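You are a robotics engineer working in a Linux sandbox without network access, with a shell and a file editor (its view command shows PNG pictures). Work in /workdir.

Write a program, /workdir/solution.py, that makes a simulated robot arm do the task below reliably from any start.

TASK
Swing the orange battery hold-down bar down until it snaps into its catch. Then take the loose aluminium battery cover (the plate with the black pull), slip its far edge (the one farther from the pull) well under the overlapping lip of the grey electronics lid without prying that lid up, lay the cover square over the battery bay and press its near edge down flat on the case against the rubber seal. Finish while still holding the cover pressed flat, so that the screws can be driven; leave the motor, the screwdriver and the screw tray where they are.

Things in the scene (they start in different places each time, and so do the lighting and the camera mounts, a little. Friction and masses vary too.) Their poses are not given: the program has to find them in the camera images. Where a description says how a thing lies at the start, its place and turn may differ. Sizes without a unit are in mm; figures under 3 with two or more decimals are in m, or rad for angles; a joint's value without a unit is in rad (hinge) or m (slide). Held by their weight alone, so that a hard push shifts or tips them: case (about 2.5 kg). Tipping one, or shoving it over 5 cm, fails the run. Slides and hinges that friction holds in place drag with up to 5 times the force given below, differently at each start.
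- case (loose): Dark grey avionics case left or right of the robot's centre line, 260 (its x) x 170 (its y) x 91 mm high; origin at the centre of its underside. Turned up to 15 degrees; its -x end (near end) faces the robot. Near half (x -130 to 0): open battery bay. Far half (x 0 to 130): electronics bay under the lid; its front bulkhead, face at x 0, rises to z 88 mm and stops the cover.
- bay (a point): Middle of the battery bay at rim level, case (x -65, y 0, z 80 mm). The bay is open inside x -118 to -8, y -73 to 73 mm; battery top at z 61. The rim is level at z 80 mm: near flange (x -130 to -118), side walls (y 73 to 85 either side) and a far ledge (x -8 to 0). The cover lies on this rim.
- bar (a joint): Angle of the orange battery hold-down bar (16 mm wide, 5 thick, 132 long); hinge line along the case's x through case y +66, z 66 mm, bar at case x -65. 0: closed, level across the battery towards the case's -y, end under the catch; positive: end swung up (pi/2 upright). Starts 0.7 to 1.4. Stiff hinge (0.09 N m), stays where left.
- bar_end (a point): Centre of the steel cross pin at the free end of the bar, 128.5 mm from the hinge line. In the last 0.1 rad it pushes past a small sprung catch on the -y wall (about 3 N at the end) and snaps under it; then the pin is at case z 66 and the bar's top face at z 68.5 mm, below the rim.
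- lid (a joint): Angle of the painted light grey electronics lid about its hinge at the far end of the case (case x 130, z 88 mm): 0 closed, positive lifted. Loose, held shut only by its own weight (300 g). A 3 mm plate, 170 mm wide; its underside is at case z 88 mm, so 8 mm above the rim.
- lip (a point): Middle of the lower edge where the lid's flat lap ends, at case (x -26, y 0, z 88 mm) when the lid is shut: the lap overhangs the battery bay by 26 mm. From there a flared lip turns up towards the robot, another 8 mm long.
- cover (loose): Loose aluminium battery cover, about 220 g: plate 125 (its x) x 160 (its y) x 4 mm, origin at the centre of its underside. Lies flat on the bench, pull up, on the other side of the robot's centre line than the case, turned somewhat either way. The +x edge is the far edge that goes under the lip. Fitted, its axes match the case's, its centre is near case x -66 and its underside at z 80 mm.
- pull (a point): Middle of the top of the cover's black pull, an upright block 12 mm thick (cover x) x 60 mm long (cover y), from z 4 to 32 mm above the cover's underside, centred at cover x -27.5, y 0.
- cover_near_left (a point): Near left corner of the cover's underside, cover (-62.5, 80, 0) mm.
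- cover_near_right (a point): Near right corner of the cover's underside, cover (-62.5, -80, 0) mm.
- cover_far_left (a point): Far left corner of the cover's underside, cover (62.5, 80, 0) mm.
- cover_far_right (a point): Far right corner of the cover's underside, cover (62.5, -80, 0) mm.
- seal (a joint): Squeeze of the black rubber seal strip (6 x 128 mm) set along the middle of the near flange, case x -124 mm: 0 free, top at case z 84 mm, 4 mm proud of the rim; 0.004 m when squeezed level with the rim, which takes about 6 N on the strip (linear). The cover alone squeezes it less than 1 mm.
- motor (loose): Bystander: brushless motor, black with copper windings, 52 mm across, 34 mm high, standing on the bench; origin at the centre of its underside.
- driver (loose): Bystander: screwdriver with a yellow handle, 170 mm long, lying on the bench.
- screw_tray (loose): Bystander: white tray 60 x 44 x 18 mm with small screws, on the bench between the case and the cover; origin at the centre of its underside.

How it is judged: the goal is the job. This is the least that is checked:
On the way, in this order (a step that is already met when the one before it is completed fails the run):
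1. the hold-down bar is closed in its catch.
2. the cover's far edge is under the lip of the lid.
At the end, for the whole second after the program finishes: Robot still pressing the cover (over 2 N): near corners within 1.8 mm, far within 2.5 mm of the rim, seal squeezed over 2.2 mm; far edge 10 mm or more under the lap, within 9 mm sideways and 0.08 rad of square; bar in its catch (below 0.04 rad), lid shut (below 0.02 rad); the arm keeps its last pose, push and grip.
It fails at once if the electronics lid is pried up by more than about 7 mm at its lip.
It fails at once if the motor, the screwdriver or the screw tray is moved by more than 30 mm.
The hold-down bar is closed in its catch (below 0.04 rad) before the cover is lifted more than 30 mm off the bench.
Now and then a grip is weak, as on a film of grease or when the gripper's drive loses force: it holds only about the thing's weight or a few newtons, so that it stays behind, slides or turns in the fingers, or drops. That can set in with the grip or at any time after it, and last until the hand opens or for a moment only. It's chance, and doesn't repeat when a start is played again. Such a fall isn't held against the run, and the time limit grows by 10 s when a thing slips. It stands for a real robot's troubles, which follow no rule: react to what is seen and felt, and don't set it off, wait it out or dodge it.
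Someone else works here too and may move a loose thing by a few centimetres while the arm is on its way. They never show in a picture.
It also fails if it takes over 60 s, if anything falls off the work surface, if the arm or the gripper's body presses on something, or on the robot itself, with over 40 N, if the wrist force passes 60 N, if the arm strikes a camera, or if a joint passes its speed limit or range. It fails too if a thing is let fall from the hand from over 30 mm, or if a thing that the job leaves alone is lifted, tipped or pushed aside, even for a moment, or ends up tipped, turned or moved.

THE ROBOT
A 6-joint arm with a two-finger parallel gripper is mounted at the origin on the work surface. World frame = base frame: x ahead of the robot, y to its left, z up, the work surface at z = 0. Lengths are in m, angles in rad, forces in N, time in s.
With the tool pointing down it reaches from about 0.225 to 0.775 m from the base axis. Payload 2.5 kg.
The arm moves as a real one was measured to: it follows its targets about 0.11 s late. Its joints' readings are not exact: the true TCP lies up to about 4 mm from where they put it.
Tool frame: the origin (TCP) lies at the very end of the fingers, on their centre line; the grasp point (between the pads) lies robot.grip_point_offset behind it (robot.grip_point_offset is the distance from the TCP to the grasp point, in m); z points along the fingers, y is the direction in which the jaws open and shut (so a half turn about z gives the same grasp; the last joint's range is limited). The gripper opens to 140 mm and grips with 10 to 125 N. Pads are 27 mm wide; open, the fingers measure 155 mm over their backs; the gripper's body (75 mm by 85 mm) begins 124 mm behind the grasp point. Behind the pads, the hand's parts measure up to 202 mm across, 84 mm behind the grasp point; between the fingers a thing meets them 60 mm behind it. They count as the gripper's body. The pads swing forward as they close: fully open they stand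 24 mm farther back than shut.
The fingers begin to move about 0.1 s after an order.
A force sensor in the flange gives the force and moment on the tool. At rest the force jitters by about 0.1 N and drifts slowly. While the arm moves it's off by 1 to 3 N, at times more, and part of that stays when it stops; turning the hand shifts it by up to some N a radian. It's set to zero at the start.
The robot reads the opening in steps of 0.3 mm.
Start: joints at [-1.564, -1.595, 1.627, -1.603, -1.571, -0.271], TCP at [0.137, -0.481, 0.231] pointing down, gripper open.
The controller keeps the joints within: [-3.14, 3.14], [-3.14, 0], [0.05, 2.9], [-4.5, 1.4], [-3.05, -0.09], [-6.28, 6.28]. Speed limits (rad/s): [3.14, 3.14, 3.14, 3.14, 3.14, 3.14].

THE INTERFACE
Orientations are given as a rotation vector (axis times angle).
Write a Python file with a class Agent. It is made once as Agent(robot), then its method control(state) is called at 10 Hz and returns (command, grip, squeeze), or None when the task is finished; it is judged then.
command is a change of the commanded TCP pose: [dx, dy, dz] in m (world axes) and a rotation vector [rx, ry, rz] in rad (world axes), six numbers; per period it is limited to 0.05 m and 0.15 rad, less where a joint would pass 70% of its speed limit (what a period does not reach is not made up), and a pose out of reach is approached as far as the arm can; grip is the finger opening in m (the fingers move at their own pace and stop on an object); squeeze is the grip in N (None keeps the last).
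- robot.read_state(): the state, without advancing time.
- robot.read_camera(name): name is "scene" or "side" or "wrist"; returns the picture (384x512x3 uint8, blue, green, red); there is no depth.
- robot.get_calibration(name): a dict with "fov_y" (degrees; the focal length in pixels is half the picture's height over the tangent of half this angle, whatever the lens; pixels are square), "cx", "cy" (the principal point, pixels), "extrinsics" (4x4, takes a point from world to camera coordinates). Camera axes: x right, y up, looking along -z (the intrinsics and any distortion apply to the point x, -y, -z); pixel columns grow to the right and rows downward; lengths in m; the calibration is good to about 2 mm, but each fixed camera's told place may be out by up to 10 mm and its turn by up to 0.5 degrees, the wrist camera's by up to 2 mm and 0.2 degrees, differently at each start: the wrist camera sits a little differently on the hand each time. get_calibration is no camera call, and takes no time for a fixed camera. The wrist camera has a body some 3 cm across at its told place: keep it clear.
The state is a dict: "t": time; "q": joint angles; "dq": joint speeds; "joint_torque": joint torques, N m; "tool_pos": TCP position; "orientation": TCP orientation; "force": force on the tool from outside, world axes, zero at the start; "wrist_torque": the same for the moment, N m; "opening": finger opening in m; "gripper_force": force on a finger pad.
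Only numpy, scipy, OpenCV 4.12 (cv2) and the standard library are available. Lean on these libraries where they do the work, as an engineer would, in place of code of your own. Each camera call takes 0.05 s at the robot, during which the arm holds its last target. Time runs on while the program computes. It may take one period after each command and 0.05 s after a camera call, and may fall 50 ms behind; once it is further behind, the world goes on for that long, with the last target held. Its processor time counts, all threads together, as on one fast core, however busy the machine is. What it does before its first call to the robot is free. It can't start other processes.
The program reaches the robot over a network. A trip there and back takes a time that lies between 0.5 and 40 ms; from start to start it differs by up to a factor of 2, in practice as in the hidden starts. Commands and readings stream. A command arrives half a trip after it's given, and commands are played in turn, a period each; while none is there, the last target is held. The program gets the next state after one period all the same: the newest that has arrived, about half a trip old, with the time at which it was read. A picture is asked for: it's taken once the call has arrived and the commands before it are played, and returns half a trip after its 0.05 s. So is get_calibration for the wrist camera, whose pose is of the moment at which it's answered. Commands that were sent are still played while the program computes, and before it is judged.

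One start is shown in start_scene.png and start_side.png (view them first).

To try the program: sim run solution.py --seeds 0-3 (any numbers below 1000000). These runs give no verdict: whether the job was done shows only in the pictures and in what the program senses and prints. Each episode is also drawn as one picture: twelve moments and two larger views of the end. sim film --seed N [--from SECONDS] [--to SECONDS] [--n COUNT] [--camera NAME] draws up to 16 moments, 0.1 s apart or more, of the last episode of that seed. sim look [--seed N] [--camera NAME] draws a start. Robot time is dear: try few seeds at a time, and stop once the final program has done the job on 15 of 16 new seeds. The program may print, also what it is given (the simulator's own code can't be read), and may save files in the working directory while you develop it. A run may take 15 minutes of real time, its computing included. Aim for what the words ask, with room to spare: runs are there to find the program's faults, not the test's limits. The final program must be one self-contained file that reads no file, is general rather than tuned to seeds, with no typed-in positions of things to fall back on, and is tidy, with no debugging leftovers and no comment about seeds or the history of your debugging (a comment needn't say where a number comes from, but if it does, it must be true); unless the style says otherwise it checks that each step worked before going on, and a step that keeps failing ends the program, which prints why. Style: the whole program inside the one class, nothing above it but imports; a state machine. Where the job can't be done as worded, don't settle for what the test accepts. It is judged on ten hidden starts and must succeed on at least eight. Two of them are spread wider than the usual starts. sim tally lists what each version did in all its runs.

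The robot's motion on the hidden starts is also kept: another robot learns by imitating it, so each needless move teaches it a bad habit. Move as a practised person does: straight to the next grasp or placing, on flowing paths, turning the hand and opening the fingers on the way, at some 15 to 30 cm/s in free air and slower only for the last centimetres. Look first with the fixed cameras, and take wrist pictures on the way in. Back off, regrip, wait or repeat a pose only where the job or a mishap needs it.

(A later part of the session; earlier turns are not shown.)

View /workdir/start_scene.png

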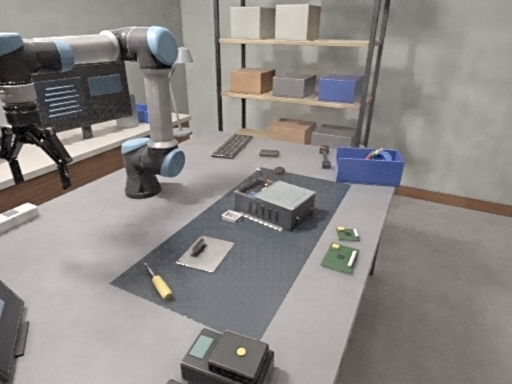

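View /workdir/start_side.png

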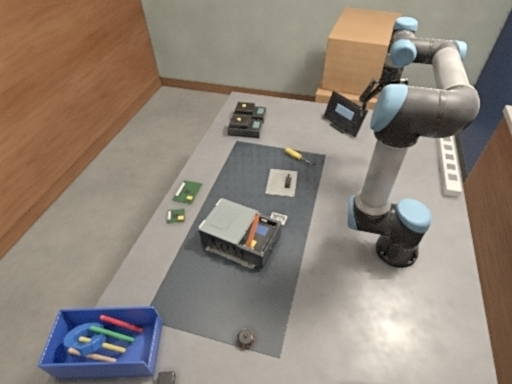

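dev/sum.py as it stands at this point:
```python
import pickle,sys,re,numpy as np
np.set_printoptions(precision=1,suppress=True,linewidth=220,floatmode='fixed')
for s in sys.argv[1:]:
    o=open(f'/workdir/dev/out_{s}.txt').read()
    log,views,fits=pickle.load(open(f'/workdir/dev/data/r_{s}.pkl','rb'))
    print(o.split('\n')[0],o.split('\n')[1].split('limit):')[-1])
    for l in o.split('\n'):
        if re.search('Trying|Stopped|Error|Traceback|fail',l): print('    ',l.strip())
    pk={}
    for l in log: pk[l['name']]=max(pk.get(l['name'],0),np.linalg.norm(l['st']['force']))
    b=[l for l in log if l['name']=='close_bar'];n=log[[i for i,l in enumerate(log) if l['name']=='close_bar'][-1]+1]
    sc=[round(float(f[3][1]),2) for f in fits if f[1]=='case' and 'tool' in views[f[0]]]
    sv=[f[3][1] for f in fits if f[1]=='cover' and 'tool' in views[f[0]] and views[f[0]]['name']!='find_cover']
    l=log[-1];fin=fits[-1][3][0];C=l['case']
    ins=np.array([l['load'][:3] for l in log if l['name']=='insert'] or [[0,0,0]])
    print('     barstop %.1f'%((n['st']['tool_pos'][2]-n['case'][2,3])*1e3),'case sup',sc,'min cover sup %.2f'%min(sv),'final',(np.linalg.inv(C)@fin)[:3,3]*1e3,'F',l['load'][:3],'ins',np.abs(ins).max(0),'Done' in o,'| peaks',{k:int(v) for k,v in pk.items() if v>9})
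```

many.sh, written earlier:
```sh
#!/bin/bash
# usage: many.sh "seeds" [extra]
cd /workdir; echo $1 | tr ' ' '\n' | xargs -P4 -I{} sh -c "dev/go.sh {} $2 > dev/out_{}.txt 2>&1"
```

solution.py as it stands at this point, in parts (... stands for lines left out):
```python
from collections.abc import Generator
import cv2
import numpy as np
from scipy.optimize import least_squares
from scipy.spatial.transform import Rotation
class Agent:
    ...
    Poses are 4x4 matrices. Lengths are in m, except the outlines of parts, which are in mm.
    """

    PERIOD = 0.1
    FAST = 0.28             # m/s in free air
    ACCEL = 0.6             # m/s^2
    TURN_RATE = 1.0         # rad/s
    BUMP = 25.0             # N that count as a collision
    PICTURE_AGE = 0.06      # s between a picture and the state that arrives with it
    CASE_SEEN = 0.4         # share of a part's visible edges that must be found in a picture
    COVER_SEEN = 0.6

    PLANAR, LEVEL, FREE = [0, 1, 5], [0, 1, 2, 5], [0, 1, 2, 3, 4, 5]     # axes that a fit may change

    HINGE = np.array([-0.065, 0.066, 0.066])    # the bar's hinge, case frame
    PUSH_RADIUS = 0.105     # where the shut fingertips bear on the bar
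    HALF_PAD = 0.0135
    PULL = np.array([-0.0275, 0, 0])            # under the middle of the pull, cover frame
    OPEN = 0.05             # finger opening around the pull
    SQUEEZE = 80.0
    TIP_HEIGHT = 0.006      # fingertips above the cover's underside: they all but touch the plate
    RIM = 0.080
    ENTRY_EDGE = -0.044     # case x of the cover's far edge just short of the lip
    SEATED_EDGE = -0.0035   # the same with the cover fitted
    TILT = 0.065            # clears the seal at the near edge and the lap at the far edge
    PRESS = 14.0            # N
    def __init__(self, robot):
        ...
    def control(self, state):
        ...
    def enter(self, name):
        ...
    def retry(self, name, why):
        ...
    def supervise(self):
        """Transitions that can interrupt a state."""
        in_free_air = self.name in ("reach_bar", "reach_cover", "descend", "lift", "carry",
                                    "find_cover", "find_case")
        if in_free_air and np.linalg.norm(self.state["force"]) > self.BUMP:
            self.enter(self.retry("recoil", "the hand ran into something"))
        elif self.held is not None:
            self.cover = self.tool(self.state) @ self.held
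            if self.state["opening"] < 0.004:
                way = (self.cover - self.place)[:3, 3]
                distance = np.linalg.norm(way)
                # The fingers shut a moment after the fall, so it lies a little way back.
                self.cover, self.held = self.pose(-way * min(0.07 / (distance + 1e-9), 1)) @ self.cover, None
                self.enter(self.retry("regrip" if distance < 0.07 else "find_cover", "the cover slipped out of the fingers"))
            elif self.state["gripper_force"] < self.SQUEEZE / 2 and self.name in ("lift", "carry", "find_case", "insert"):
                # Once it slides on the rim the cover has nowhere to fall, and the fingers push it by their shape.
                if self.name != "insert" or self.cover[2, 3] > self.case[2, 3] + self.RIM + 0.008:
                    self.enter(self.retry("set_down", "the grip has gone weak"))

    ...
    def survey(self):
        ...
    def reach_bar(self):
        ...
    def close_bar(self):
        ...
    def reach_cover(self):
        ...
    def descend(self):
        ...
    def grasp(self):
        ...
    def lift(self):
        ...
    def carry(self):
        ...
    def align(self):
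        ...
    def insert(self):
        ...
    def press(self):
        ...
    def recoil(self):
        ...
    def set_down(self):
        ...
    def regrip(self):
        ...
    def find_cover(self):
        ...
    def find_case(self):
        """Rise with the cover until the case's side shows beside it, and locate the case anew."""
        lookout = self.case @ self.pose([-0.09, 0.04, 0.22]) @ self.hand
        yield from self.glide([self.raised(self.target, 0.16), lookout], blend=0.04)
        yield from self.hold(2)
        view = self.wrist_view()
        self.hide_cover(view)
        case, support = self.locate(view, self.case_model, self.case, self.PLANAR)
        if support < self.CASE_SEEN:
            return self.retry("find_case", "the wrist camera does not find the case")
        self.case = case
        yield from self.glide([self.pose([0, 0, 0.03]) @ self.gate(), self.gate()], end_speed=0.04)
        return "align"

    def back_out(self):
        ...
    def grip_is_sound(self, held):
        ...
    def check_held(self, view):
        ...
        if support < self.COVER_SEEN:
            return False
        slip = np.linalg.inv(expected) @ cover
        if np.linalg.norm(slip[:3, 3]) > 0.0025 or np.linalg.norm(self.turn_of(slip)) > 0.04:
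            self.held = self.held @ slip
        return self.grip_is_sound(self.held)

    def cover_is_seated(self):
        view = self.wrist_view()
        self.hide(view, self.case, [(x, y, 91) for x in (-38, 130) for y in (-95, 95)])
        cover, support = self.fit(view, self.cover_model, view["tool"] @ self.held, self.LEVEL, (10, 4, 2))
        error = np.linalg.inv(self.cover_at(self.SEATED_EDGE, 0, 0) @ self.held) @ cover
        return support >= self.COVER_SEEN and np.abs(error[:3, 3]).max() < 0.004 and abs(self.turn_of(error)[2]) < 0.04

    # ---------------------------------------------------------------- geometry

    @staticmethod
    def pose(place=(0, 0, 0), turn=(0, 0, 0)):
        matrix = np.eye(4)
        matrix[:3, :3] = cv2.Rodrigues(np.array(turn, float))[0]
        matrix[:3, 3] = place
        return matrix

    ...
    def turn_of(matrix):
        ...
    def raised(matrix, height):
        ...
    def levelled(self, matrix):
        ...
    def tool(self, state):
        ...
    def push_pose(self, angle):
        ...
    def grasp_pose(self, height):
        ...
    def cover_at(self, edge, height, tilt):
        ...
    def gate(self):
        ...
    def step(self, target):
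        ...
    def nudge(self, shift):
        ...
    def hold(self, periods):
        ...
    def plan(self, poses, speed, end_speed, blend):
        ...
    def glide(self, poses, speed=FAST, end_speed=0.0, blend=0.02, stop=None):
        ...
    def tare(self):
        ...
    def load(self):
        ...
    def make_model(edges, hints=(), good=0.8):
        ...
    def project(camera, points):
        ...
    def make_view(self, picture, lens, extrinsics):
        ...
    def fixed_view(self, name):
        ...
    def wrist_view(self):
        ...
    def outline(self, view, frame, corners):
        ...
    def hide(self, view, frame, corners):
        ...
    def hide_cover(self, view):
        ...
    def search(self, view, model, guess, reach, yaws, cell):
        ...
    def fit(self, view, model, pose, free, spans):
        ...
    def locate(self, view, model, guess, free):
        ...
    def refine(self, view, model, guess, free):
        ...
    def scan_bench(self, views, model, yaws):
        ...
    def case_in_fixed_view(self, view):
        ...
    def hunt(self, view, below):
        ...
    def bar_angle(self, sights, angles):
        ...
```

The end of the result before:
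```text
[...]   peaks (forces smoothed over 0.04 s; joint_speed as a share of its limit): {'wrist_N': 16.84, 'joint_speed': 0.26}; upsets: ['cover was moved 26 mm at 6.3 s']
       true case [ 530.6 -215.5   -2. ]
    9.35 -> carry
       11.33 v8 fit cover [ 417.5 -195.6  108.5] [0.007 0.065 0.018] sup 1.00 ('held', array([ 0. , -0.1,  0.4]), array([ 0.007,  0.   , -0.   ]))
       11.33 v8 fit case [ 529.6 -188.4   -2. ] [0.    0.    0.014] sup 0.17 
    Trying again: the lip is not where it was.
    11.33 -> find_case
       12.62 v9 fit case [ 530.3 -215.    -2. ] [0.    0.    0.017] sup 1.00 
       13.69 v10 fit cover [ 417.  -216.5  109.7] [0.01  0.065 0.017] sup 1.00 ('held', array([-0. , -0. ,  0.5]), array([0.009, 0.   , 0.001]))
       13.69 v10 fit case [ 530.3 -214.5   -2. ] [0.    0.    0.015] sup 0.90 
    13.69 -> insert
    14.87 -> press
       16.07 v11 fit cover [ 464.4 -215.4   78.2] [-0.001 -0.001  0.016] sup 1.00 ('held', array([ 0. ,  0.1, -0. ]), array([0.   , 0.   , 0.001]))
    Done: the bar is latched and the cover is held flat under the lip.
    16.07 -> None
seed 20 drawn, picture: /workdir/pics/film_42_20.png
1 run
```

```bash
cd /workdir; python3 - <<'E'
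s=open('solution.py').read()
def rep(a,b):
    global s
    assert s.count(a)==1,(a,s.count(a)); s=s.replace(a,b)
rep("self.pose([-0.09, 0.04, 0.22])","self.pose([-0.09, 0.045, 0.26])")
rep('''        case, support = self.locate(view, self.case_model, self.case, self.PLANAR)
        if support < self.CASE_SEEN:
            return self.retry("find_case", "the wrist camera does not find the case")
        self.case = case
''','''        self.case, support = self.locate(view, self.case_model, self.case, self.PLANAR)
        if support < self.CASE_SEEN:
            return self.retry("find_case", "the wrist camera does not find the case")
''')
rep("    BUMP = 25.0             # N that count as a collision","    BUMP = np.array([16.0, 16.0, 35.0])         # N along the world's axes that count as a collision")
rep('''np.linalg.norm(self.state["force"]) > self.BUMP:''','''(np.abs(self.state["force"]) > self.BUMP).any():''')
open('solution.py','w').write(s)
E
cat solution.py; awk 'length>120{print FILENAME": "FNR" "length}' solution.py
```

```bash
cd /workdir; dev/many.sh "19" dev/shift.py; grep -v "v[0-7] fit\|  bar" dev/out_19.txt | sed -n '1,2p;10,$p'| cut -c1-130; dev/many.sh "21 22 23 24"; python3 dev/sum.py 21 22 23 24
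```

```text
from collections.abc import Generator

import cv2
import numpy as np
from scipy.optimize import least_squares
from scipy.spatial.transform import Rotation


class Agent:
    """Latches the battery bar, then slips the cover under the lid's lip and presses it flat.

    A state machine: each state is a method that yields one command per period, if it moves the arm,
    and returns the name of the next state, or None to end. The usual order is

        survey, reach_bar, close_bar, reach_cover, descend, grasp, lift, carry, align, insert, press

    and the states recoil, set_down, regrip, find_cover, find_case and back_out deal with mishaps.
    Poses are 4x4 matrices. Lengths are in m, except the outlines of parts, which are in mm.
    """

    PERIOD = 0.1
    FAST = 0.28             # m/s in free air
    ACCEL = 0.6             # m/s^2
    TURN_RATE = 1.0         # rad/s
    BUMP = np.array([16.0, 16.0, 35.0])         # N along the world's axes that count as a collision
    PICTURE_AGE = 0.06      # s between a picture and the state that arrives with it
    CASE_SEEN = 0.4         # share of a part's visible edges that must be found in a picture
    COVER_SEEN = 0.6

    PLANAR, LEVEL, FREE = [0, 1, 5], [0, 1, 2, 5], [0, 1, 2, 3, 4, 5]     # axes that a fit may change

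    HINGE = np.array([-0.065, 0.066, 0.066])    # the bar's hinge, case frame
    PUSH_RADIUS = 0.105     # where the shut fingertips bear on the bar
    HALF_PAD = 0.0135

    PULL = np.array([-0.0275, 0, 0])            # under the middle of the pull, cover frame
    OPEN = 0.05             # finger opening around the pull
    SQUEEZE = 80.0
    TIP_HEIGHT = 0.006      # fingertips above the cover's underside: they all but touch the plate

    RIM = 0.080
    ENTRY_EDGE = -0.044     # case x of the cover's far edge just short of the lip
    SEATED_EDGE = -0.0035   # the same with the cover fitted
    TILT = 0.065            # clears the seal at the near edge and the lap at the far edge
    PRESS = 14.0            # N

    def __init__(self, robot):
        cv2.setNumThreads(1)
        self.robot = robot
        # Tool down, jaws along the part's x, camera on the part's -y side.
        self.hand = self.pose(turn=np.pi * np.sqrt(0.5) * np.array([1, -1, 0]))
        # Edges run along x or y and have their brighter side on the left, seen from above.
        lid = [((-33.5, 80, 94), (-33.5, -80, 94)), ((-28, -85, 91), (122, -85, 91)),
               ((130, -36, 91), (130, 36, 91)), ((122, 85, 91), (-28, 85, 91))]
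        bay = [((-118, -68, 80), (-118, 68, 80)), ((-112, 73, 80), (-38, 73, 80)), ((-38, -73, 80), (-112, -73, 80))]
        label = [((-88, -49, 61), (-38, -49, 61)), ((-38, -9, 61), (-88, -9, 61))]
        foot = [((-96, -103.3, 3), (96, -103.3, 3))]
        self.case_model = self.make_model(lid + bay, hints=label + foot, good=0.5)
        self.corner_model = self.make_model(lid[:2] + foot)     # what shows of the case beside the held cover
        self.cover_model = self.make_model([
            ((-50, -79, 4), (58, -79, 4)), ((61.7, -76, 4), (61.7, 76, 4)),             # top of the plate
            ((58, 79, 4), (-50, 79, 4)), ((-61.7, 66, 4), (-61.7, -66, 4)),
            ((-40, -34, 5), (-40, 34, 5)), ((-14.3, 34, 5), (-14.3, -34, 5)),           # foot of the pull
            ((-17, -36.5, 5), (-38, -36.5, 5))])
        self.name, self.running = "survey", None
        self.failures = {}
        self.target = None      # commanded tool pose
        self.velocity = np.zeros(3)
        self.grip = 0.14
        self.zero = np.zeros(3)
        self.case = self.cover = None
        self.bar = None         # the bar's angle
        self.latched = False
        self.bench = None       # the bench's height, from the fingertips' touch on the shut bar
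        self.flat = True        # whether the cover lies flat on the bench
        self.place = None       # where the cover was last picked up, or is to be laid down
        self.held = None        # the cover's pose in the tool frame, while it is held

    # ---------------------------------------------------------------- state machine

    def control(self, state):
        self.state = state
        self.supervise()
        while self.name is not None:
            self.running = self.running or getattr(self, self.name)()
            if not isinstance(self.running, Generator):
                self.enter(self.running)
                continue
            try:
                return next(self.running), self.grip, self.SQUEEZE
            except StopIteration as end:
                self.enter(end.value)
        return None

    def enter(self, name):
        self.name, self.running = name, None

    def retry(self, name, why):
        """The state that repairs a failed step, or None once the step keeps failing."""
        self.failures[why] = self.failures.get(why, 0) + 1
        if self.failures[why] > 3:
            print(f"Stopped: {why}.")
            return None
        print(f"Trying again: {why}.")
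        return name

    def supervise(self):
        """Transitions that can interrupt a state."""
        in_free_air = self.name in ("reach_bar", "reach_cover", "descend", "lift", "carry",
                                    "find_cover", "find_case")
        if in_free_air and (np.abs(self.state["force"]) > self.BUMP).any():
            self.enter(self.retry("recoil", "the hand ran into something"))
        elif self.held is not None:
            self.cover = self.tool(self.state) @ self.held
            if self.state["opening"] < 0.004:
                way = (self.cover - self.place)[:3, 3]
                distance = np.linalg.norm(way)
                # The fingers shut a moment after the fall, so it lies a little way back.
                self.cover, self.held = self.pose(-way * min(0.07 / (distance + 1e-9), 1)) @ self.cover, None
                self.enter(self.retry("regrip" if distance < 0.07 else "find_cover", "the cover slipped out of the fingers"))
            elif self.state["gripper_force"] < self.SQUEEZE / 2 and self.name in ("lift", "carry", "find_case", "insert"):
                # Once it slides on the rim the cover has nowhere to fall, and the fingers push it by their shape.
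                if self.name != "insert" or self.cover[2, 3] > self.case[2, 3] + self.RIM + 0.008:
                    self.enter(self.retry("set_down", "the grip has gone weak"))

    # ---------------------------------------------------------------- the job

    def survey(self):
        """Find the case, the bar and the cover with the fixed cameras."""
        if self.target is None:
            self.target = self.tool(self.state)
            self.lens = self.robot.get_calibration("wrist")
            self.mount = self.lens["extrinsics"] @ self.target
        views = [self.fixed_view(name) for name in ("side", "scene")]
        self.case = self.scan_bench(views, self.case_model, np.arange(-0.49, 0.5, 0.07))
        self.cover = self.scan_bench(views, self.cover_model, np.arange(-1.2, 1.21, 0.12))
        if self.case is None or self.cover is None:
            yield from self.hold(2)
            return self.retry("survey", "the fixed cameras do not show the case and the cover")
        sights = [(view, self.case_in_fixed_view(view)) for view in views]
        self.bar = self.bar_angle(sights, np.arange(0.5, 1.6, 0.04))
        return "reach_bar"

    def reach_bar(self):
        """Bring the shut fingertips over the bar and down behind it."""
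        self.grip = 0.0
        behind = self.push_pose(self.bar + 0.18)
        yield from self.glide([self.raised(behind, 0.245), self.raised(behind, 0.212)], end_speed=0.06, blend=0.03)
        view = self.wrist_view()
        case, support = self.locate(view, self.case_model, self.case, self.LEVEL)
        if support < self.CASE_SEEN:
            return self.retry("survey", "the wrist camera does not find the case")
        self.case, self.bar = case, self.bar_angle([(view, case)], np.arange(0, 1.6, 0.03))
        behind = self.push_pose(self.bar + 0.12)
        yield from self.glide([self.raised(behind, 0.205), behind], 0.16, end_speed=0.05)
        case, support = self.locate(self.wrist_view(), self.case_model, self.case, self.PLANAR)
        if np.linalg.norm((case - self.case)[:2, 3]) > 0.006 or support < self.CASE_SEEN:
            return self.retry("recoil", "the case has moved")
        self.case = case
        return "close_bar"

    def close_bar(self):
        """Swing the bar down along its arc and push it home until it stops."""
        self.tare()
        arc = [self.push_pose(angle) for angle in np.linspace(self.bar + 0.03, 0.03, 12)]
        yield from self.glide(arc, 0.14, end_speed=0.02, stop=lambda: np.linalg.norm(self.load()) > 18)
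        closed = self.push_pose(0)[2, 3]
        while self.target[2, 3] > closed - 0.008:
            if self.load()[2] > (8 if self.state["tool_pos"][2] < closed + 0.003 else 16):
                break
            yield self.nudge([0, 0, -0.0007])
        error = self.state["tool_pos"][2] - closed
        if not -0.005 < error < 0.004:
            return self.retry("recoil", "the bar did not stop in its catch")
        self.latched, self.bench = True, self.case[2, 3] + error
        return "reach_cover"

    def reach_cover(self):
        """Cross over to the cover, opening the fingers once they are out of the bay."""
        over = self.raised(self.grasp_pose(0), 0.15)
        for target in self.plan([self.raised(self.target, 0.15), over, self.grasp_pose(0.09)], self.FAST, 0.1, 0.06):
            if target[2, 3] > 0.13:
                self.grip = self.OPEN
            yield self.step(target)
        return "descend"

    def descend(self):
        """Come down on the pull, steering by the wrist camera until the fingertips are just over it."""
        for _ in range(4):
            free = self.LEVEL if self.place is None else self.FREE
            cover, support = self.locate(self.wrist_view(), self.cover_model, self.cover, free)
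            if support < self.COVER_SEEN:
                break
            self.flat = cover[2, 2] > np.cos(0.06) and cover[2, 3] < self.bench + 0.009
            self.cover = self.levelled(cover) if self.flat else cover
            offset = np.linalg.inv(self.grasp_pose(0)) @ self.target
            height = -offset[2, 3]
            if height < 0.045 and np.linalg.norm(offset[:2, 3]) < 0.008 and np.linalg.norm(self.turn_of(offset)) < 0.08:
                return "grasp"
            yield from self.glide([self.grasp_pose(max(0.65 * height, 0.043)), self.grasp_pose(0.038)], 0.16, end_speed=0.06)
        return self.retry("find_cover", "the wrist camera does not find the cover")

    def grasp(self):
        """Grip the pull and measure how the cover sits in the hand."""
        self.tare()
        goal = self.raised(self.grasp_pose(0), self.bench + self.TIP_HEIGHT) if self.flat else self.grasp_pose(0.002)
        yield from self.glide([self.grasp_pose(0.028), goal], 0.09, stop=lambda: self.load()[2] > 10)
        self.grip = 0.0
        for _ in range(6):
            yield from self.hold(1)
            if self.state["opening"] < 0.016 and self.state["gripper_force"] > self.SQUEEZE / 2:
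                break
        self.place = self.cover
        view = self.wrist_view()
        cover, support = self.fit(view, self.cover_model, self.cover, self.LEVEL if self.flat else self.FREE, (12, 5, 2))
        held = np.linalg.inv(view["tool"]) @ cover
        if support < self.COVER_SEEN or not self.grip_is_sound(held):
            return self.retry("regrip", "the grip on the pull is poor")
        if self.flat:
            # The case stands on the same bench; taking its height from here cancels the camera's offset.
            self.case[2, 3] = cover[2, 3]
        else:
            # The pads square the pull up more exactly than the picture can tell.
            pitch = self.turn_of(self.hand @ held)[1]
            held = held @ self.pose(self.PULL, [0, -pitch, 0]) @ self.pose(-self.PULL)
        self.place, self.held = cover, held
        return "lift"

    def lift(self):
        """Raise the cover clear of its support and see that it has come along."""
        yield from self.glide([self.pose(0.035 * self.place[:3, 2]) @ self.target], end_speed=0.15)
        if not self.check_held(self.wrist_view()):
            return self.retry("set_down", "the cover slides in the fingers")
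        return "carry"

    def carry(self):
        """Take the cover over the case's wall to a place just short of the lip."""
        gate, over = self.gate(), self.pose([0, 0, 0.023]) @ self.gate()
        route = [over, gate]
        if np.linalg.norm((gate - self.target)[:2, 3]) > 0.03:
            route.insert(0, self.raised(self.target, max(over[2, 3], self.target[2, 3] + 0.01)))
            if self.cover[2, 2] < np.cos(0.15):
                route[0][:3, :3] = over[:3, :3]
                yield from self.glide([route.pop(0)], end_speed=0.05)
        yield from self.glide(route, end_speed=0.04, blend=0.06)
        return "align"

    def align(self):
        """See the cover in the hand and the case's corner in one picture."""
        view = self.wrist_view()
        if not self.check_held(view):
            return self.retry("set_down", "the cover slides in the fingers")
        self.hide_cover(view)
        case, support = self.refine(view, self.corner_model, self.case, self.PLANAR)
        if support < 0.55:
            return self.retry("find_case", "the lip is not where it was")
        self.case = case
        return "insert"

    def insert(self):
        """Slide the tilted cover's far edge along the rim and under the lip."""
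        self.tare()
        route = [self.cover_at(edge, 0.001, self.TILT) for edge in (self.ENTRY_EDGE, self.SEATED_EDGE)]
        arrived = yield from self.glide(route, 0.055, end_speed=0.01, blend=0.008,
                                        stop=lambda: np.linalg.norm(self.load()) > 7)
        return "press" if arrived else self.retry("back_out", "the cover does not slide under the lip")

    def press(self):
        """Lower the near edge onto the seal, build up the push and confirm that the cover is seated."""
        self.tare()
        seated = self.cover_at(self.SEATED_EDGE, 0.001, 0)
        yield from self.glide([seated], 0.02, stop=lambda: self.load()[2] > self.PRESS)
        settled = 0
        for _ in range(50):
            excess = self.load() - [0, 0, self.PRESS]
            settled = settled + 1 if abs(excess[2]) < 3 else 0
            if settled == 3 or self.target[2, 3] < seated[2, 3] - 0.014:
                break
            yield self.nudge(np.clip(excess * [1e-5, 1e-5, 2.5e-5], -0.0005, 0.0005))
        if settled == 3 and self.cover_is_seated():
            print("Done: the bar is latched and the cover is held flat under the lip.")
            return None
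        return self.retry("back_out", "the cover is not seated")

    # ---------------------------------------------------------------- mishaps
< truncated lines 286-408 >
...    return self.pose(matrix[:3, 3], [0, 0, np.arctan2(matrix[1, 0], matrix[0, 0])])

    def tool(self, state):
        return self.pose(state["tool_pos"], state["orientation"])

    def push_pose(self, angle):
        """Tool pose with the fingertips' leading edge on the bar's top face."""
        along = np.array([0, -np.cos(angle), np.sin(angle)])
        across = np.array([0, np.sin(angle), np.cos(angle)])
        tip = self.HINGE + self.PUSH_RADIUS * along + 0.0025 * across + [0, self.HALF_PAD, 0]
        return self.case @ self.pose(tip) @ self.hand

    def grasp_pose(self, height):
        """Tool pose at a height above the grip on the pull."""
        return self.cover @ self.pose(self.PULL + [0, 0, self.TIP_HEIGHT + height]) @ self.hand

    def cover_at(self, edge, height, tilt):
        """Tool pose that holds the cover's far edge at a case x and a height above the rim."""
        cover = self.pose([edge, 0, self.RIM + height], [0, tilt, 0]) @ self.pose([-0.0625, 0, 0])
        return self.case @ cover @ np.linalg.inv(self.held)

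    def gate(self):
        """Tool pose with the cover just higher than the lip and just short of it."""
        return self.cover_at(self.ENTRY_EDGE - 0.007, 0.019, self.TILT)

    # ---------------------------------------------------------------- motion

    def step(self, target):
        command = np.r_[(target - self.target)[:3, 3], self.turn_of(target @ np.linalg.inv(self.target))]
        self.target = target
        self.velocity = command[:3] / self.PERIOD
        return command

    def nudge(self, shift):
        return self.step(self.pose(shift) @ self.target)

    def hold(self, periods):
        for _ in range(periods):
            yield self.step(self.target)

    def plan(self, poses, speed, end_speed, blend):
        """One target per period along the poses, with rounded corners, turning on the way to the last one."""
        corners = np.array([pose[:3, 3] for pose in [self.target, *poses]])
        legs = np.diff(corners, axis=0)
        reach = np.full(len(legs), 0.5)
        reach[[0, -1]] = 1.0
        cuts = legs * np.minimum(blend / (np.linalg.norm(legs, axis=1) + 1e-9), reach)[:, None]
        u = np.linspace(0, 1, 12)[:, None]
        bends = [corner - (1 - u) ** 2 * before + u ** 2 * after
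                 for corner, before, after in zip(corners[1:], cuts, cuts[1:])]
        path = np.vstack([corners[0], *bends, corners[-1]])
        along = np.r_[0, np.cumsum(np.linalg.norm(np.diff(path, axis=0), axis=1) + 1e-6)]
        s = np.linspace(0, along[-1], 120)
        path = np.column_stack([np.interp(s, along, axis) for axis in path.T])

        turn = self.turn_of(poses[-1] @ np.linalg.inv(self.target))
        speed = min(speed, self.TURN_RATE * s[-1] / (1.5 * np.linalg.norm(turn) + 1e-9))
        curvature = np.linalg.norm(np.gradient(np.gradient(path, s, axis=0), s, axis=0), axis=1)
        limit = np.minimum(speed ** 2, 2 * self.ACCEL / (curvature + 1e-6))
        start_speed = max(self.velocity @ (path[1] - path[0]) / s[1], 0)
        limit[[0, -1]] = np.minimum(limit[[0, -1]], [start_speed ** 2, end_speed ** 2])
        pace = np.sqrt((limit + 2 * self.ACCEL * np.abs(s[:, None] - s)).min(axis=1))
        time = np.r_[0, np.cumsum(2 * np.diff(s) / (pace[1:] + pace[:-1]))]

        targets = []
        for t in np.linspace(0, time[-1], int(np.ceil(time[-1] / self.PERIOD)) + 1)[1:]:
            done = np.interp(t, time, s) / s[-1]
            targets.append(self.pose(turn=turn * done ** 2 * (3 - 2 * done)) @ self.target)
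            targets[-1][:3, 3] = [np.interp(t, time, axis) for axis in path.T]
        return targets

    def glide(self, poses, speed=FAST, end_speed=0.0, blend=0.02, stop=None):
        """Move along the poses; returns False if `stop` ended the move early, at the place the arm had reached."""
        for target in self.plan(poses, speed, end_speed, blend):
            if stop and stop():
                yield self.step(self.tool(self.state))
                self.velocity = np.zeros(3)
                return False
            yield self.step(target)
        return True

    def tare(self):
        self.zero = self.state["force"]

    def load(self):
        return self.state["force"] - self.zero

    # ---------------------------------------------------------------- vision

    @staticmethod
    def make_model(edges, hints=(), good=0.8):
        """Points along a part's edges for fitting.

        The `hints` are further edges that only guide the search; a search score above `good` leaves no doubt.
        """
        runs = [np.linspace(a, b, int(np.linalg.norm(b - a) / 0.004) + 1) for a, b in np.array(edges) / 1000]
        directions = [np.tile(np.sign(run[-1] - run[0]), (len(run), 1)) for run in runs]
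        return dict(edges=np.array([*edges, *hints]) / 1000, good=good,
                    points=np.vstack(runs), directions=np.vstack(directions))

    @staticmethod
    def project(camera, points):
        pixels = points @ camera[:, :3].T + camera[:, 3]
        return pixels[..., :2] / pixels[..., 2:]

    def make_view(self, picture, lens, extrinsics):
        """A picture with its projection matrix and its brightness, which is NaN wherever it must not be used."""
        focal = picture.shape[0] / 2 / np.tan(np.radians(lens["fov_y"]) / 2)
        intrinsics = np.array([[focal, 0, -lens["cx"]], [0, -focal, -lens["cy"]], [0, 0, -1]])
        grey = cv2.GaussianBlur(np.float32(cv2.cvtColor(picture, cv2.COLOR_BGR2GRAY)), (0, 0), 0.7)
        grey[[0, -1]] = grey[:, [0, -1]] = np.nan
        return dict(picture=picture, camera=intrinsics @ extrinsics[:3], grey=grey)

    def fixed_view(self, name):
        lens = self.robot.get_calibration(name)
        return self.make_view(self.robot.read_camera(name), lens, lens["extrinsics"])

    def wrist_view(self):
        """A wrist picture, placed where the hand was when it was taken, with the fingers masked out."""
        before = self.robot.read_state()
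        picture = self.robot.read_camera("wrist")
        after = self.robot.read_state()
        share = np.clip(1 - self.PICTURE_AGE / max(after["t"] - before["t"], 1e-3), -0.2, 1)
        move = np.linalg.inv(self.tool(before)) @ self.tool(after)
        tool = self.tool(before) @ self.pose(share * move[:3, 3], share * self.turn_of(move))
        view = self.make_view(picture, self.lens, self.mount @ np.linalg.inv(tool))
        view["tool"] = tool
        gap = 500 * after["opening"]
        back = 24 * (gap / 70) ** 2
        pad = [(gap - 3, 2), (gap + 11, 2), (gap - 3, -70), (gap + 13, -70)]
        links = [(gap - 3, -58), (gap + 19, -58), (gap + 32, -77), (gap / 2 + 52, -140), (gap / 2, -140)]
        for side in (-1, 1):
            for outline, half in ((pad, 16), (links, 18)):
                self.hide(view, tool, [(x, side * y, z - back) for y, z in outline for x in (-half, half)])
        return view

    def outline(self, view, frame, corners):
        pixels = self.project(view["camera"] @ frame, np.array(corners) / 1000)
        return cv2.convexHull(np.int32(np.round(np.clip(pixels, -2000, 2000))))

    def hide(self, view, frame, corners):
        cv2.fillConvexPoly(view["grey"], self.outline(view, frame, corners), np.nan)

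    def hide_cover(self, view):
        self.hide(view, view["tool"] @ self.held, [(x, y, 4) for x in (-63, 63) for y in (-81, 81)])

    def search(self, view, model, guess, reach, yaws, cell):
        """Slide and turn a model in the plane of `guess`; the best pose and the share of its edges that match."""
        shade = np.log(view["grey"] + 20)
        total = np.abs(model["edges"][:, 1] - model["edges"][:, 0]).sum() / cell
        best = (guess, 0.0)
        for yaw in yaws:
            frame = guess @ self.pose(turn=[0, 0, yaw])
            half = np.int32(np.abs(self.pose(turn=[0, 0, yaw])[:2, :2]) @ reach / cell)
            score = 0
            for a, b in model["edges"]:
                run = (b - a)[:2]
                along = np.int32(np.abs(run) / 2 / cell)
                pad = np.maximum(along, 1)
                grid = np.array([[cell, 0, 0], [0, cell, 0], [0, 0, 0], [0, 0, 1]])
                grid[:3, 2] = (a + b) / 2 - np.r_[half + pad, 0] * cell
                patch = cv2.warpPerspective(shade, view["camera"] @ frame @ grid, tuple(2 * (half + pad) + 1),
                                            flags=cv2.INTER_LINEAR | cv2.WARP_INVERSE_MAP, borderMode=cv2.BORDER_REPLICATE)
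                slope = cv2.Sobel(patch, -1, int(run[1] != 0), int(run[0] != 0), scale=1.5 * np.sign(run[0] - run[1]))
                slope = cv2.boxFilter(np.clip(cv2.patchNaNs(slope), -0.2, 1), -1, tuple(2 * along + 1), normalize=False)
                score = score + slope[pad[1]:-pad[1], pad[0]:-pad[0]]
            _, peak, _, at = cv2.minMaxLoc(score)
            if peak / total > best[1]:
                best = (frame @ self.pose(np.r_[at - half, 0] * cell), peak / total)
        return best

    def fit(self, view, model, pose, free, spans):
        """Refine the `free` ones of a pose's six axes on the edges found within each of `spans` pixels in turn.

        Returns the pose and the share of the visible edge points that agree with it, in the worse direction.
        """
        points, directions = model["points"], model["directions"]
        bright = np.cross([0, 0, 1], directions)
        units = np.diag([1e-3] * 3 + [1e-2] * 3)[free]
        rows = np.arange(len(points))
        for span in spans:
            camera = view["camera"] @ pose
            at = self.project(camera, points)
            tangent = self.project(camera, points + 1e-3 * directions) - at
            tangent /= np.linalg.norm(tangent, axis=1, keepdims=True)
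            normal = tangent[:, ::-1] * [-1, 1]
            normal *= np.sign(((self.project(camera, points + 1e-3 * bright) - at) * normal).sum(1))[:, None]
            offsets = np.arange(-span - 1, span + 1.1, 0.5)
            lines = at[:, None] + offsets[:, None] * normal[:, None]
            profile = np.mean([cv2.remap(view["grey"], np.float32(lines + k * tangent[:, None]), None, cv2.INTER_LINEAR,
                                         borderMode=cv2.BORDER_REPLICATE) for k in (-1.5, 0, 1.5)], axis=0)
            visible = np.isfinite(profile).all(1)
            slope = np.nan_to_num(profile[:, 2:] - profile[:, :-2])
            inner = slope[:, 1:-1]
            clear = (inner >= slope[:, :-2]) & (inner >= slope[:, 2:]) & (inner > 3 + 0.45 * inner.max(1, keepdims=True))
            peak = np.where(clear, np.abs(offsets[2:-2]), np.inf).argmin(1) + 1     # the nearest clear edge
            left, mid, right = (slope[rows, peak + k] for k in (-1, 0, 1))
            shift = offsets[peak + 1] + 0.25 * (left - right) / np.minimum(left - 2 * mid + right, -1e-6)
            found = visible & clear.any(1)
            if found.sum() < 15:
                return pose, 0.0
            jacobian = np.column_stack([((self.project(camera @ self.pose(u[:3], u[3:]), points) - at) * normal).sum(1)
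                                        for u in units])
            matrix = np.vstack([jacobian[found], 0.03 * np.eye(len(free))])
            wanted = np.r_[shift[found], np.zeros(len(free))]
            solution = least_squares(lambda x: matrix @ x - wanted, np.zeros(len(free)), lambda x: matrix.copy(),
                                     loss="cauchy", f_scale=span / 5, ftol=1e-3).x
            pose = pose @ self.pose(*np.split(solution @ units, 2))
        agree = found & (np.abs(jacobian @ solution - shift) < 1)
        return pose, min(agree[way].sum() / max(visible[way].sum(), 6) for way in directions.T[:2] != 0)

    def locate(self, view, model, guess, free):
        """Find a part in a wrist picture, a few centimetres from where it was thought to be at most."""
        pose, _ = self.search(view, model, guess, (0.06, 0.06), np.arange(-0.3, 0.31, 0.05), 0.003)
        return self.refine(view, model, pose, free)

    def refine(self, view, model, guess, free):
        """The same for a part within a few millimetres of the guess."""
        pose, _ = self.search(view, model, guess, (0.006, 0.006), np.arange(-0.045, 0.05, 0.015), 0.001)
        return self.fit(view, model, pose, free, (4, 3, 2))

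    def scan_bench(self, views, model, yaws):
        """Find a part anywhere in front of the robot, in the view that shows it best."""
        found, best = None, 0.35
        for view in views:
            pose, score = self.search(view, model, self.pose([0.53, 0, 0]), (0.25, 0.45), yaws, 0.005)
            if score > best:
                found, best = self.fit(view, model, pose, self.PLANAR, (2, 2))[0], score
            if best > model["good"]:
                break
        return found

    def case_in_fixed_view(self, view):
        """The case's pose as one fixed camera sees it, with that camera's own offset."""
        pose, _ = self.search(view, self.case_model, self.case, (0.04, 0.04), (-0.05, 0, 0.05), 0.004)
        return self.fit(view, self.case_model, pose, self.PLANAR, (2, 2))[0]

    def hunt(self, view, below):
        """Find a fallen cover near a place: flat on the bench, or on the case, or propped up by something."""
        stances = [(0, 0, 0), (0.088, 0, 0)]        # height, roll, pitch
        for sign in (-1, 1):
            stances += [(0.012, 0.15 * sign, 0), (0.012, 0, 0.2 * sign), (0.04, 0.55 * sign, 0),
                        (0.06, 0.85 * sign, 0), (0.085, 0.2 * sign, 0)]
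        best = (below, 0.0)
        for height, roll, pitch in stances:
            guess = below @ self.pose([0, 0, height], [roll, pitch, 0])
            cover, _ = self.search(view, self.cover_model, guess, (0.15, 0.18), np.arange(-1.44, 1.45, 0.12), 0.005)
            found = self.fit(view, self.cover_model, cover, self.FREE, (8, 6, 4, 2))
            best = max(best, found, key=lambda candidate: candidate[1])
            if best[1] > 0.9:
                break
        return best

    def bar_angle(self, sights, angles):
        """The angle at which the bar best covers the orange in the given (view, case pose) pairs."""
        score = np.zeros(len(angles))
        box = [(x, y, z) for x in (-8, 8) for y in (-124, -4) for z in (-2.5, 2.5)]
        for view, case in sights:
            hue, saturation, _ = cv2.split(cv2.cvtColor(view["picture"], cv2.COLOR_BGR2HSV))
            orange = np.where(((hue < 19) | (hue > 174)) & (saturation > 70), 1.0, -0.6) * np.isfinite(view["grey"])
            for k, angle in enumerate(angles):
                inside = np.zeros_like(hue)
                cv2.fillConvexPoly(inside, self.outline(view, case @ self.pose(self.HINGE, [-angle, 0, 0]), box), 1)
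                score[k] += cv2.mean(orange, inside)[0] * cv2.countNonZero(inside)
        return angles[score.argmax()]
solution.py: 120 125
solution.py: 121 122
solution.py: 200 125
solution.py: 215 121
solution.py: 570 123
solution.py: 602 121
```

```text
seed 19: ran (19.87 s, 0.12 s of it while the program computed)
  peaks (forces smoothed over 0.04 s; joint_speed as a share of its limit): {'wrist_N': 15.92, 'joint_speed': 0.34}
       true case [ 487.6 -284.7   -3.6]
    9.38 -> carry
       12.17 v8 fit cover [ 352.  -281.7  106. ] [ 0.004  0.065 -0.167] sup 0.97 ('held', array([ 0.2,  0.2, -0.5]), array([-0.001
       12.17 v8 fit case [ 462.5 -304.6   -3.6] [ 0.     0.    -0.165] sup 0.00 
    Trying again: the lip is not where it was.
    12.17 -> find_case
       13.55 v9 fit case [ 488.4 -283.9   -3.6] [ 0.     0.    -0.232] sup 0.17 
    Trying again: the wrist camera does not find the case.
       15.22 v10 fit case [ 487.6 -284.6   -3.6] [ 0.     0.    -0.225] sup 0.66 
       16.30 v11 fit cover [ 377.6 -258.7  108.2] [ 0.009  0.064 -0.227] sup 1.00 ('held', array([ 0.2,  0.2, -0. ]), array([ 0.00
       16.30 v11 fit case [ 487.4 -283.6   -3.6] [ 0.     0.    -0.225] sup 0.90 
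    16.30 -> insert
    17.48 -> press
       18.48 v12 fit cover [ 423.2 -268.8   77.6] [-0.001 -0.001 -0.224] sup 1.00 ('held', array([-0. ,  0.2,  0.5]), array([-0.  
    Done: the bar is latched and the cover is held flat under the lip.
    18.48 -> None
seed 19 drawn, picture: /workdir/pics/film_45_19.png
1 run
seed 21: ran (15.44 s, 0.11 s of it while the program computed)  {'wrist_N': 16.98, 'joint_speed': 0.33}
     barstop 67.4 case sup [0.71, 0.75, 1.0] min cover sup 0.94 final [-66.1   0.2  81.0] F [-4.5 -1.1 14.6] ins [1.3 1.5 2.5] True | peaks {'reach_cover': 13, 'lift': 10, 'press': 12, None: 13}
seed 22: ran (14.36 s, 0.12 s of it while the program computed)  {'wrist_N': 17.27, 'joint_speed': 0.26}
     barstop 70.1 case sup [0.91, 0.8, 1.0] min cover sup 1.00 final [-65.8  -0.2  82.2] F [-2.9  4.3 16.2] ins [2.0 2.3 1.7] True | peaks {'reach_cover': 14, 'press': 16, None: 16}
seed 23: ran (15.28 s, 0.11 s of it while the program computed)  {'wrist_N': 18.37, 'joint_speed': 0.34}
     barstop 67.5 case sup [0.72, 0.58, 0.93] min cover sup 0.96 final [-65.8  -0.3  80.6] F [-4.5 -1.0 15.0] ins [2.1 1.7 1.6] True | peaks {'reach_cover': 19, 'grasp': 9, 'press': 13, None: 14}
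seed 24: ran (15.52 s, 0.14 s of it while the program computed)  {'wrist_N': 19.36, 'joint_speed': 0.27}; upsets: ['cover was moved 35 mm at 6.8 s']
     barstop 67.6 case sup [1.0, 0.99, 0.96] min cover sup 1.00 final [-66.0   0.0  81.9] F [-3.5  1.8 15.1] ins [0.8 1.9 0.9] True | peaks {'reach_cover': 19, 'press': 13, None: 13}
```

```bash
cd /workdir; python3 - <<'E'
s=open('solution.py').read()
def rep(a,b):
    global s
    assert s.count(a)==1,(a,s.count(a)); s=s.replace(a,b)
def between(a,b,new):
    global s
    i=s.index(a);j=s.index(b,i);s=s[:i]+new+s[j:]
between("    def supervise(self):","    # ---------------------------------------------------------------- the job",'''    def supervise(self):
        """Transitions that can interrupt a state."""
        if self.name in self.IN_FREE_AIR and (np.abs(self.state["force"]) > self.BUMP).any():
            self.enter(self.retry("recoil", "the hand ran into something"))
        elif self.held is not None:
            self.cover = self.tool(self.state) @ self.held
            # Once it slides on the rim the cover has nowhere to fall, and the fingers push it by their shape.
            aloft = self.name in self.IN_FREE_AIR or (
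                self.name == "insert" and self.cover[2, 3] > self.case[2, 3] + self.RIM + 0.008)
            if self.state["opening"] < 0.004:
                way = (self.cover - self.place)[:3, 3]
                distance = np.linalg.norm(way)
                # The fingers shut a moment after the fall, so the cover lies a little way back.
                self.cover, self.held = self.pose(-0.07 * way / max(distance, 0.07)) @ self.cover, None
                repair = "regrip" if distance < 0.07 else "find_cover"
                self.enter(self.retry(repair, "the cover slipped out of the fingers"))
            elif aloft and self.state["gripper_force"] < self.SQUEEZE / 2:
                self.enter(self.retry("set_down", "the grip has gone weak"))

''')
rep('''    PERIOD = 0.1
''','''    IN_FREE_AIR = ("reach_bar", "reach_cover", "descend", "lift", "carry", "find_cover", "find_case")

    PERIOD = 0.1
''')
rep("# s between a picture and the state that arrives with it","# s by which a picture is, on average, older than the state that arrives with it")
rep("    SQUEEZE = 80.0\n","    SQUEEZE = 80.0          # N\n")
rep('''            yield from self.glide([self.grasp_pose(max(0.65 * height, 0.043)), self.grasp_pose(0.038)], 0.16, end_speed=0.06)
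''','''            route = [self.grasp_pose(max(0.65 * height, 0.043)), self.grasp_pose(0.038)]
            yield from self.glide(route, 0.16, end_speed=0.06)
''')
rep('''        cover, support = self.fit(view, self.cover_model, self.cover, self.LEVEL if self.flat else self.FREE, (12, 5, 2))
''','''        free = self.LEVEL if self.flat else self.FREE
        cover, support = self.fit(view, self.cover_model, self.cover, free, (12, 5, 2))
''')
between("    def cover_is_seated","    # ---------------------------------------------------------------- geometry",'''    def cover_is_seated(self):
        """Whether the hand has come down to the rim, and the picture shows the cover square in its place."""
        seated = self.cover_at(self.SEATED_EDGE, 0, 0) @ self.held
        view = self.wrist_view()
        self.hide(view, self.case, [(x, y, 91) for x in (-38, 130) for y in (-95, 95)])
        cover, support = self.fit(view, self.cover_model, self.cover, self.LEVEL, (10, 4, 2))
        error = np.linalg.inv(seated) @ cover
        return (self.cover[2, 3] < seated[2, 3] + 0.0025 and support >= self.COVER_SEEN
                and (np.abs(error[:3, 3]) < [0.004, 0.004, 0.006]).all() and abs(self.turn_of(error)[2]) < 0.04)

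''')
rep('''                                            flags=cv2.INTER_LINEAR | cv2.WARP_INVERSE_MAP, borderMode=cv2.BORDER_REPLICATE)''','''                                            flags=cv2.INTER_LINEAR | cv2.WARP_INVERSE_MAP,
                                            borderMode=cv2.BORDER_REPLICATE)''')
rep('''            clear = (inner >= slope[:, :-2]) & (inner >= slope[:, 2:]) & (inner > 3 + 0.45 * inner.max(1, keepdims=True))
''','''            strong = inner > 3 + 0.45 * inner.max(1, keepdims=True)
            clear = strong & (inner >= slope[:, :-2]) & (inner >= slope[:, 2:])
''')
rep("        gap = 500 * after[\"opening\"]\n        back = 24 * (gap / 70) ** 2\n","        gap = 500 * after[\"opening\"]        # mm from the centre line to a pad\n        back = 24 * (gap / 70) ** 2         # mm by which the open pads stand back\n")
rep("        self.target = None      # commanded tool pose\n","        self.state = None\n        self.lens = self.mount = None       # the wrist camera's intrinsics, and its transform from the tool frame\n        self.target = None      # commanded tool pose\n")
rep("        self.zero = np.zeros(3)\n","        self.zero = np.zeros(3)     # force reading that counts as no load\n")
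open('solution.py','w').write(s)
E
awk 'length>120{print FILENAME": "FNR" "length}' solution.py; sed -n '/- mishaps/,/- geometry/p' solution.py
python3 - <<'E'
import pickle,numpy as np
log,_,_=pickle.load(open('/workdir/dev/data/r_24.pkl','rb'))
o={}
for a,b in zip(log,log[1:]): o.setdefault(a['name'],[]).append(int(100*np.linalg.norm(b['st']['tool_pos']-a['st']['tool_pos'])/(b['st']['t']-a['st']['t'])))
for k,v in o.items(): print(k,*v)
E
sim film --seed 24 --from 11.7 --to 14.2 --n 12 --camera wrist
```

```text
    # ---------------------------------------------------------------- mishaps

    def recoil(self):
        """Draw straight up from a contact and take the job up again."""
        here = self.tool(self.state)
        height = max(here[2, 3] + 0.03, 0.13 if self.latched else 0.23)
        yield from self.glide([self.raised(here, height)], 0.2)
        if self.held is not None:
            return "carry"
        return "find_cover" if self.latched else "reach_bar"

    def set_down(self):
        """Bring a badly held cover down to be gripped afresh: on the rim if over the case, else where it came from."""
        on_rim = self.cover_at(self.ENTRY_EDGE, 0, 0.05) @ self.held
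        if np.linalg.norm((on_rim - self.cover)[:2, 3]) < min(0.17, np.linalg.norm((self.place - self.cover)[:2, 3])):
            self.place = on_rim
        above = self.pose([0, 0, 0.038]) @ self.place @ np.linalg.inv(self.held)
        if np.linalg.norm((above - self.target)[:2, 3]) > 0.03 or self.target[2, 3] > above[2, 3] + 0.02:
            height = max(self.target[2, 3], above[2, 3])
            yield from self.glide([self.raised(above, height), above], end_speed=0.04, blend=0.04)
        self.check_held(self.wrist_view())
        self.tare()
        yield from self.glide([self.pose([0, 0, 0.004]) @ self.place @ np.linalg.inv(self.held)], 0.05,
                              stop=lambda: self.load()[2] > 5)
        return "regrip"

    def regrip(self):
        """Open the hand and bring it back over the pull."""
        self.cover, self.held, self.grip = self.place, None, self.OPEN
        yield from self.hold(3)
        rise = max(self.grasp_pose(0.038)[2, 3] - self.target[2, 3], 0) * self.cover[:3, 2]
        yield from self.glide([self.pose(rise) @ self.target, self.grasp_pose(0.038)], 0.15)
        return "descend"

    def find_cover(self):
        """Look down on the place where the cover was last known; it may lie aslant on something."""
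        self.grip = 0.11
        below = self.raised(self.levelled(self.cover), self.bench)
        lookout = below @ self.pose([0, 0.06, 0.31]) @ self.hand
        yield from self.glide([self.raised(self.target, max(0.2, self.target[2, 3])), lookout], blend=0.06)
        yield from self.hold(2)
        cover, support = self.hunt(self.wrist_view(), below)
        if support < 0.75:
            cover = self.scan_bench([self.fixed_view(name) for name in ("side", "scene")],
                                    self.cover_model, np.arange(-1.56, 1.57, 0.12))
            if cover is not None:
                self.cover = cover
            return self.retry("find_cover", "the cover is not to be seen lying pull up")
        self.cover, self.grip = cover, self.OPEN
        yield from self.glide([self.grasp_pose(0.14), self.grasp_pose(0.095)], end_speed=0.08, blend=0.04)
        return "descend"

    def find_case(self):
        """Rise with the cover until the case's side shows beside it, and locate the case anew."""
        lookout = self.case @ self.pose([-0.09, 0.045, 0.26]) @ self.hand
        yield from self.glide([self.raised(self.target, 0.16), lookout], blend=0.04)
        yield from self.hold(2)
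        view = self.wrist_view()
        self.hide_cover(view)
        self.case, support = self.locate(view, self.case_model, self.case, self.PLANAR)
        if support < self.CASE_SEEN:
            return self.retry("find_case", "the wrist camera does not find the case")
        yield from self.glide([self.pose([0, 0, 0.03]) @ self.gate(), self.gate()], end_speed=0.04)
        return "align"

    def back_out(self):
        """Draw the cover back from under the lip for another try."""
        back = self.case[:3, 0] * -0.045
        here = self.tool(self.state)
        out = self.pose(back + [0, 0, 0.003]) @ here
        yield from self.glide([self.pose([0, 0, 0.003]) @ here, out], 0.05, end_speed=0.03, blend=0.003)
        yield from self.glide([self.gate()], 0.08, end_speed=0.02)
        return "align"

    # ---------------------------------------------------------------- checks

    def grip_is_sound(self, held):
        """Whether the fingers squeeze the pull, squarely and with enough of it between the pads."""
        tool = np.linalg.inv(held)
        return (0.005 < self.state["opening"] < 0.014 and self.state["gripper_force"] > self.SQUEEZE / 2
                and abs(tool[1, 3]) < 0.015 and tool[2, 3] < self.TIP_HEIGHT + 0.008
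                and np.linalg.norm(self.turn_of(self.hand @ held)) < 0.1)

    def check_held(self, view):
        """Follow a slip of the cover in the hand; whether the grip is still good enough."""
        expected = view["tool"] @ self.held
        cover, support = self.fit(view, self.cover_model, expected, [0, 1, 2, 3, 5], (6, 3, 2))
        if support < 0.75:
            cover, support = self.fit(view, self.cover_model, expected, self.FREE, (25, 15, 8, 4, 2))
        if support < self.COVER_SEEN:
            return False
        slip = np.linalg.inv(expected) @ cover
        if np.linalg.norm(slip[:3, 3]) > 0.0025 or np.linalg.norm(self.turn_of(slip)) > 0.04:
            self.held = self.held @ slip
        return self.grip_is_sound(self.held)

    def cover_is_seated(self):
        """Whether the hand has come down to the rim, and the picture shows the cover square in its place."""
        seated = self.cover_at(self.SEATED_EDGE, 0, 0) @ self.held
        view = self.wrist_view()
        self.hide(view, self.case, [(x, y, 91) for x in (-38, 130) for y in (-95, 95)])
        cover, support = self.fit(view, self.cover_model, self.cover, self.LEVEL, (10, 4, 2))
        error = np.linalg.inv(seated) @ cover
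        return (self.cover[2, 3] < seated[2, 3] + 0.0025 and support >= self.COVER_SEEN
                and (np.abs(error[:3, 3]) < [0.004, 0.004, 0.006]).all() and abs(self.turn_of(error)[2]) < 0.04)

    # ---------------------------------------------------------------- geometry
reach_bar 0 2 6 11 17 23 26 27 27 27 27 27 27 27 27 27 27 27 27 27 27 26 23 17 13 7 4 8 10 11
close_bar 5 2 6 10 12 13 13 13 13 13 13 13 12 10 6 2 0 0 0 0 0 0
reach_cover 0 1 5 11 17 21 21 22 25 26 27 27 27 27 27 27 25 21 18
descend 9 5 11 13 12 11
grasp 6 4 7 7 7 6 4 1 0 0
lift 0 1 4 9
carry 9 10 19 22 21 20 23 25 26 26 26 26 26 26 24 19 13
insert 5 3 5 5 5 5 5 5 5 5 5
press 4 1 1 1 1 0 0 0 0 0 0 0
picture: /workdir/pics/part_3_24.png
```

View /workdir/pics/part_3_24.png

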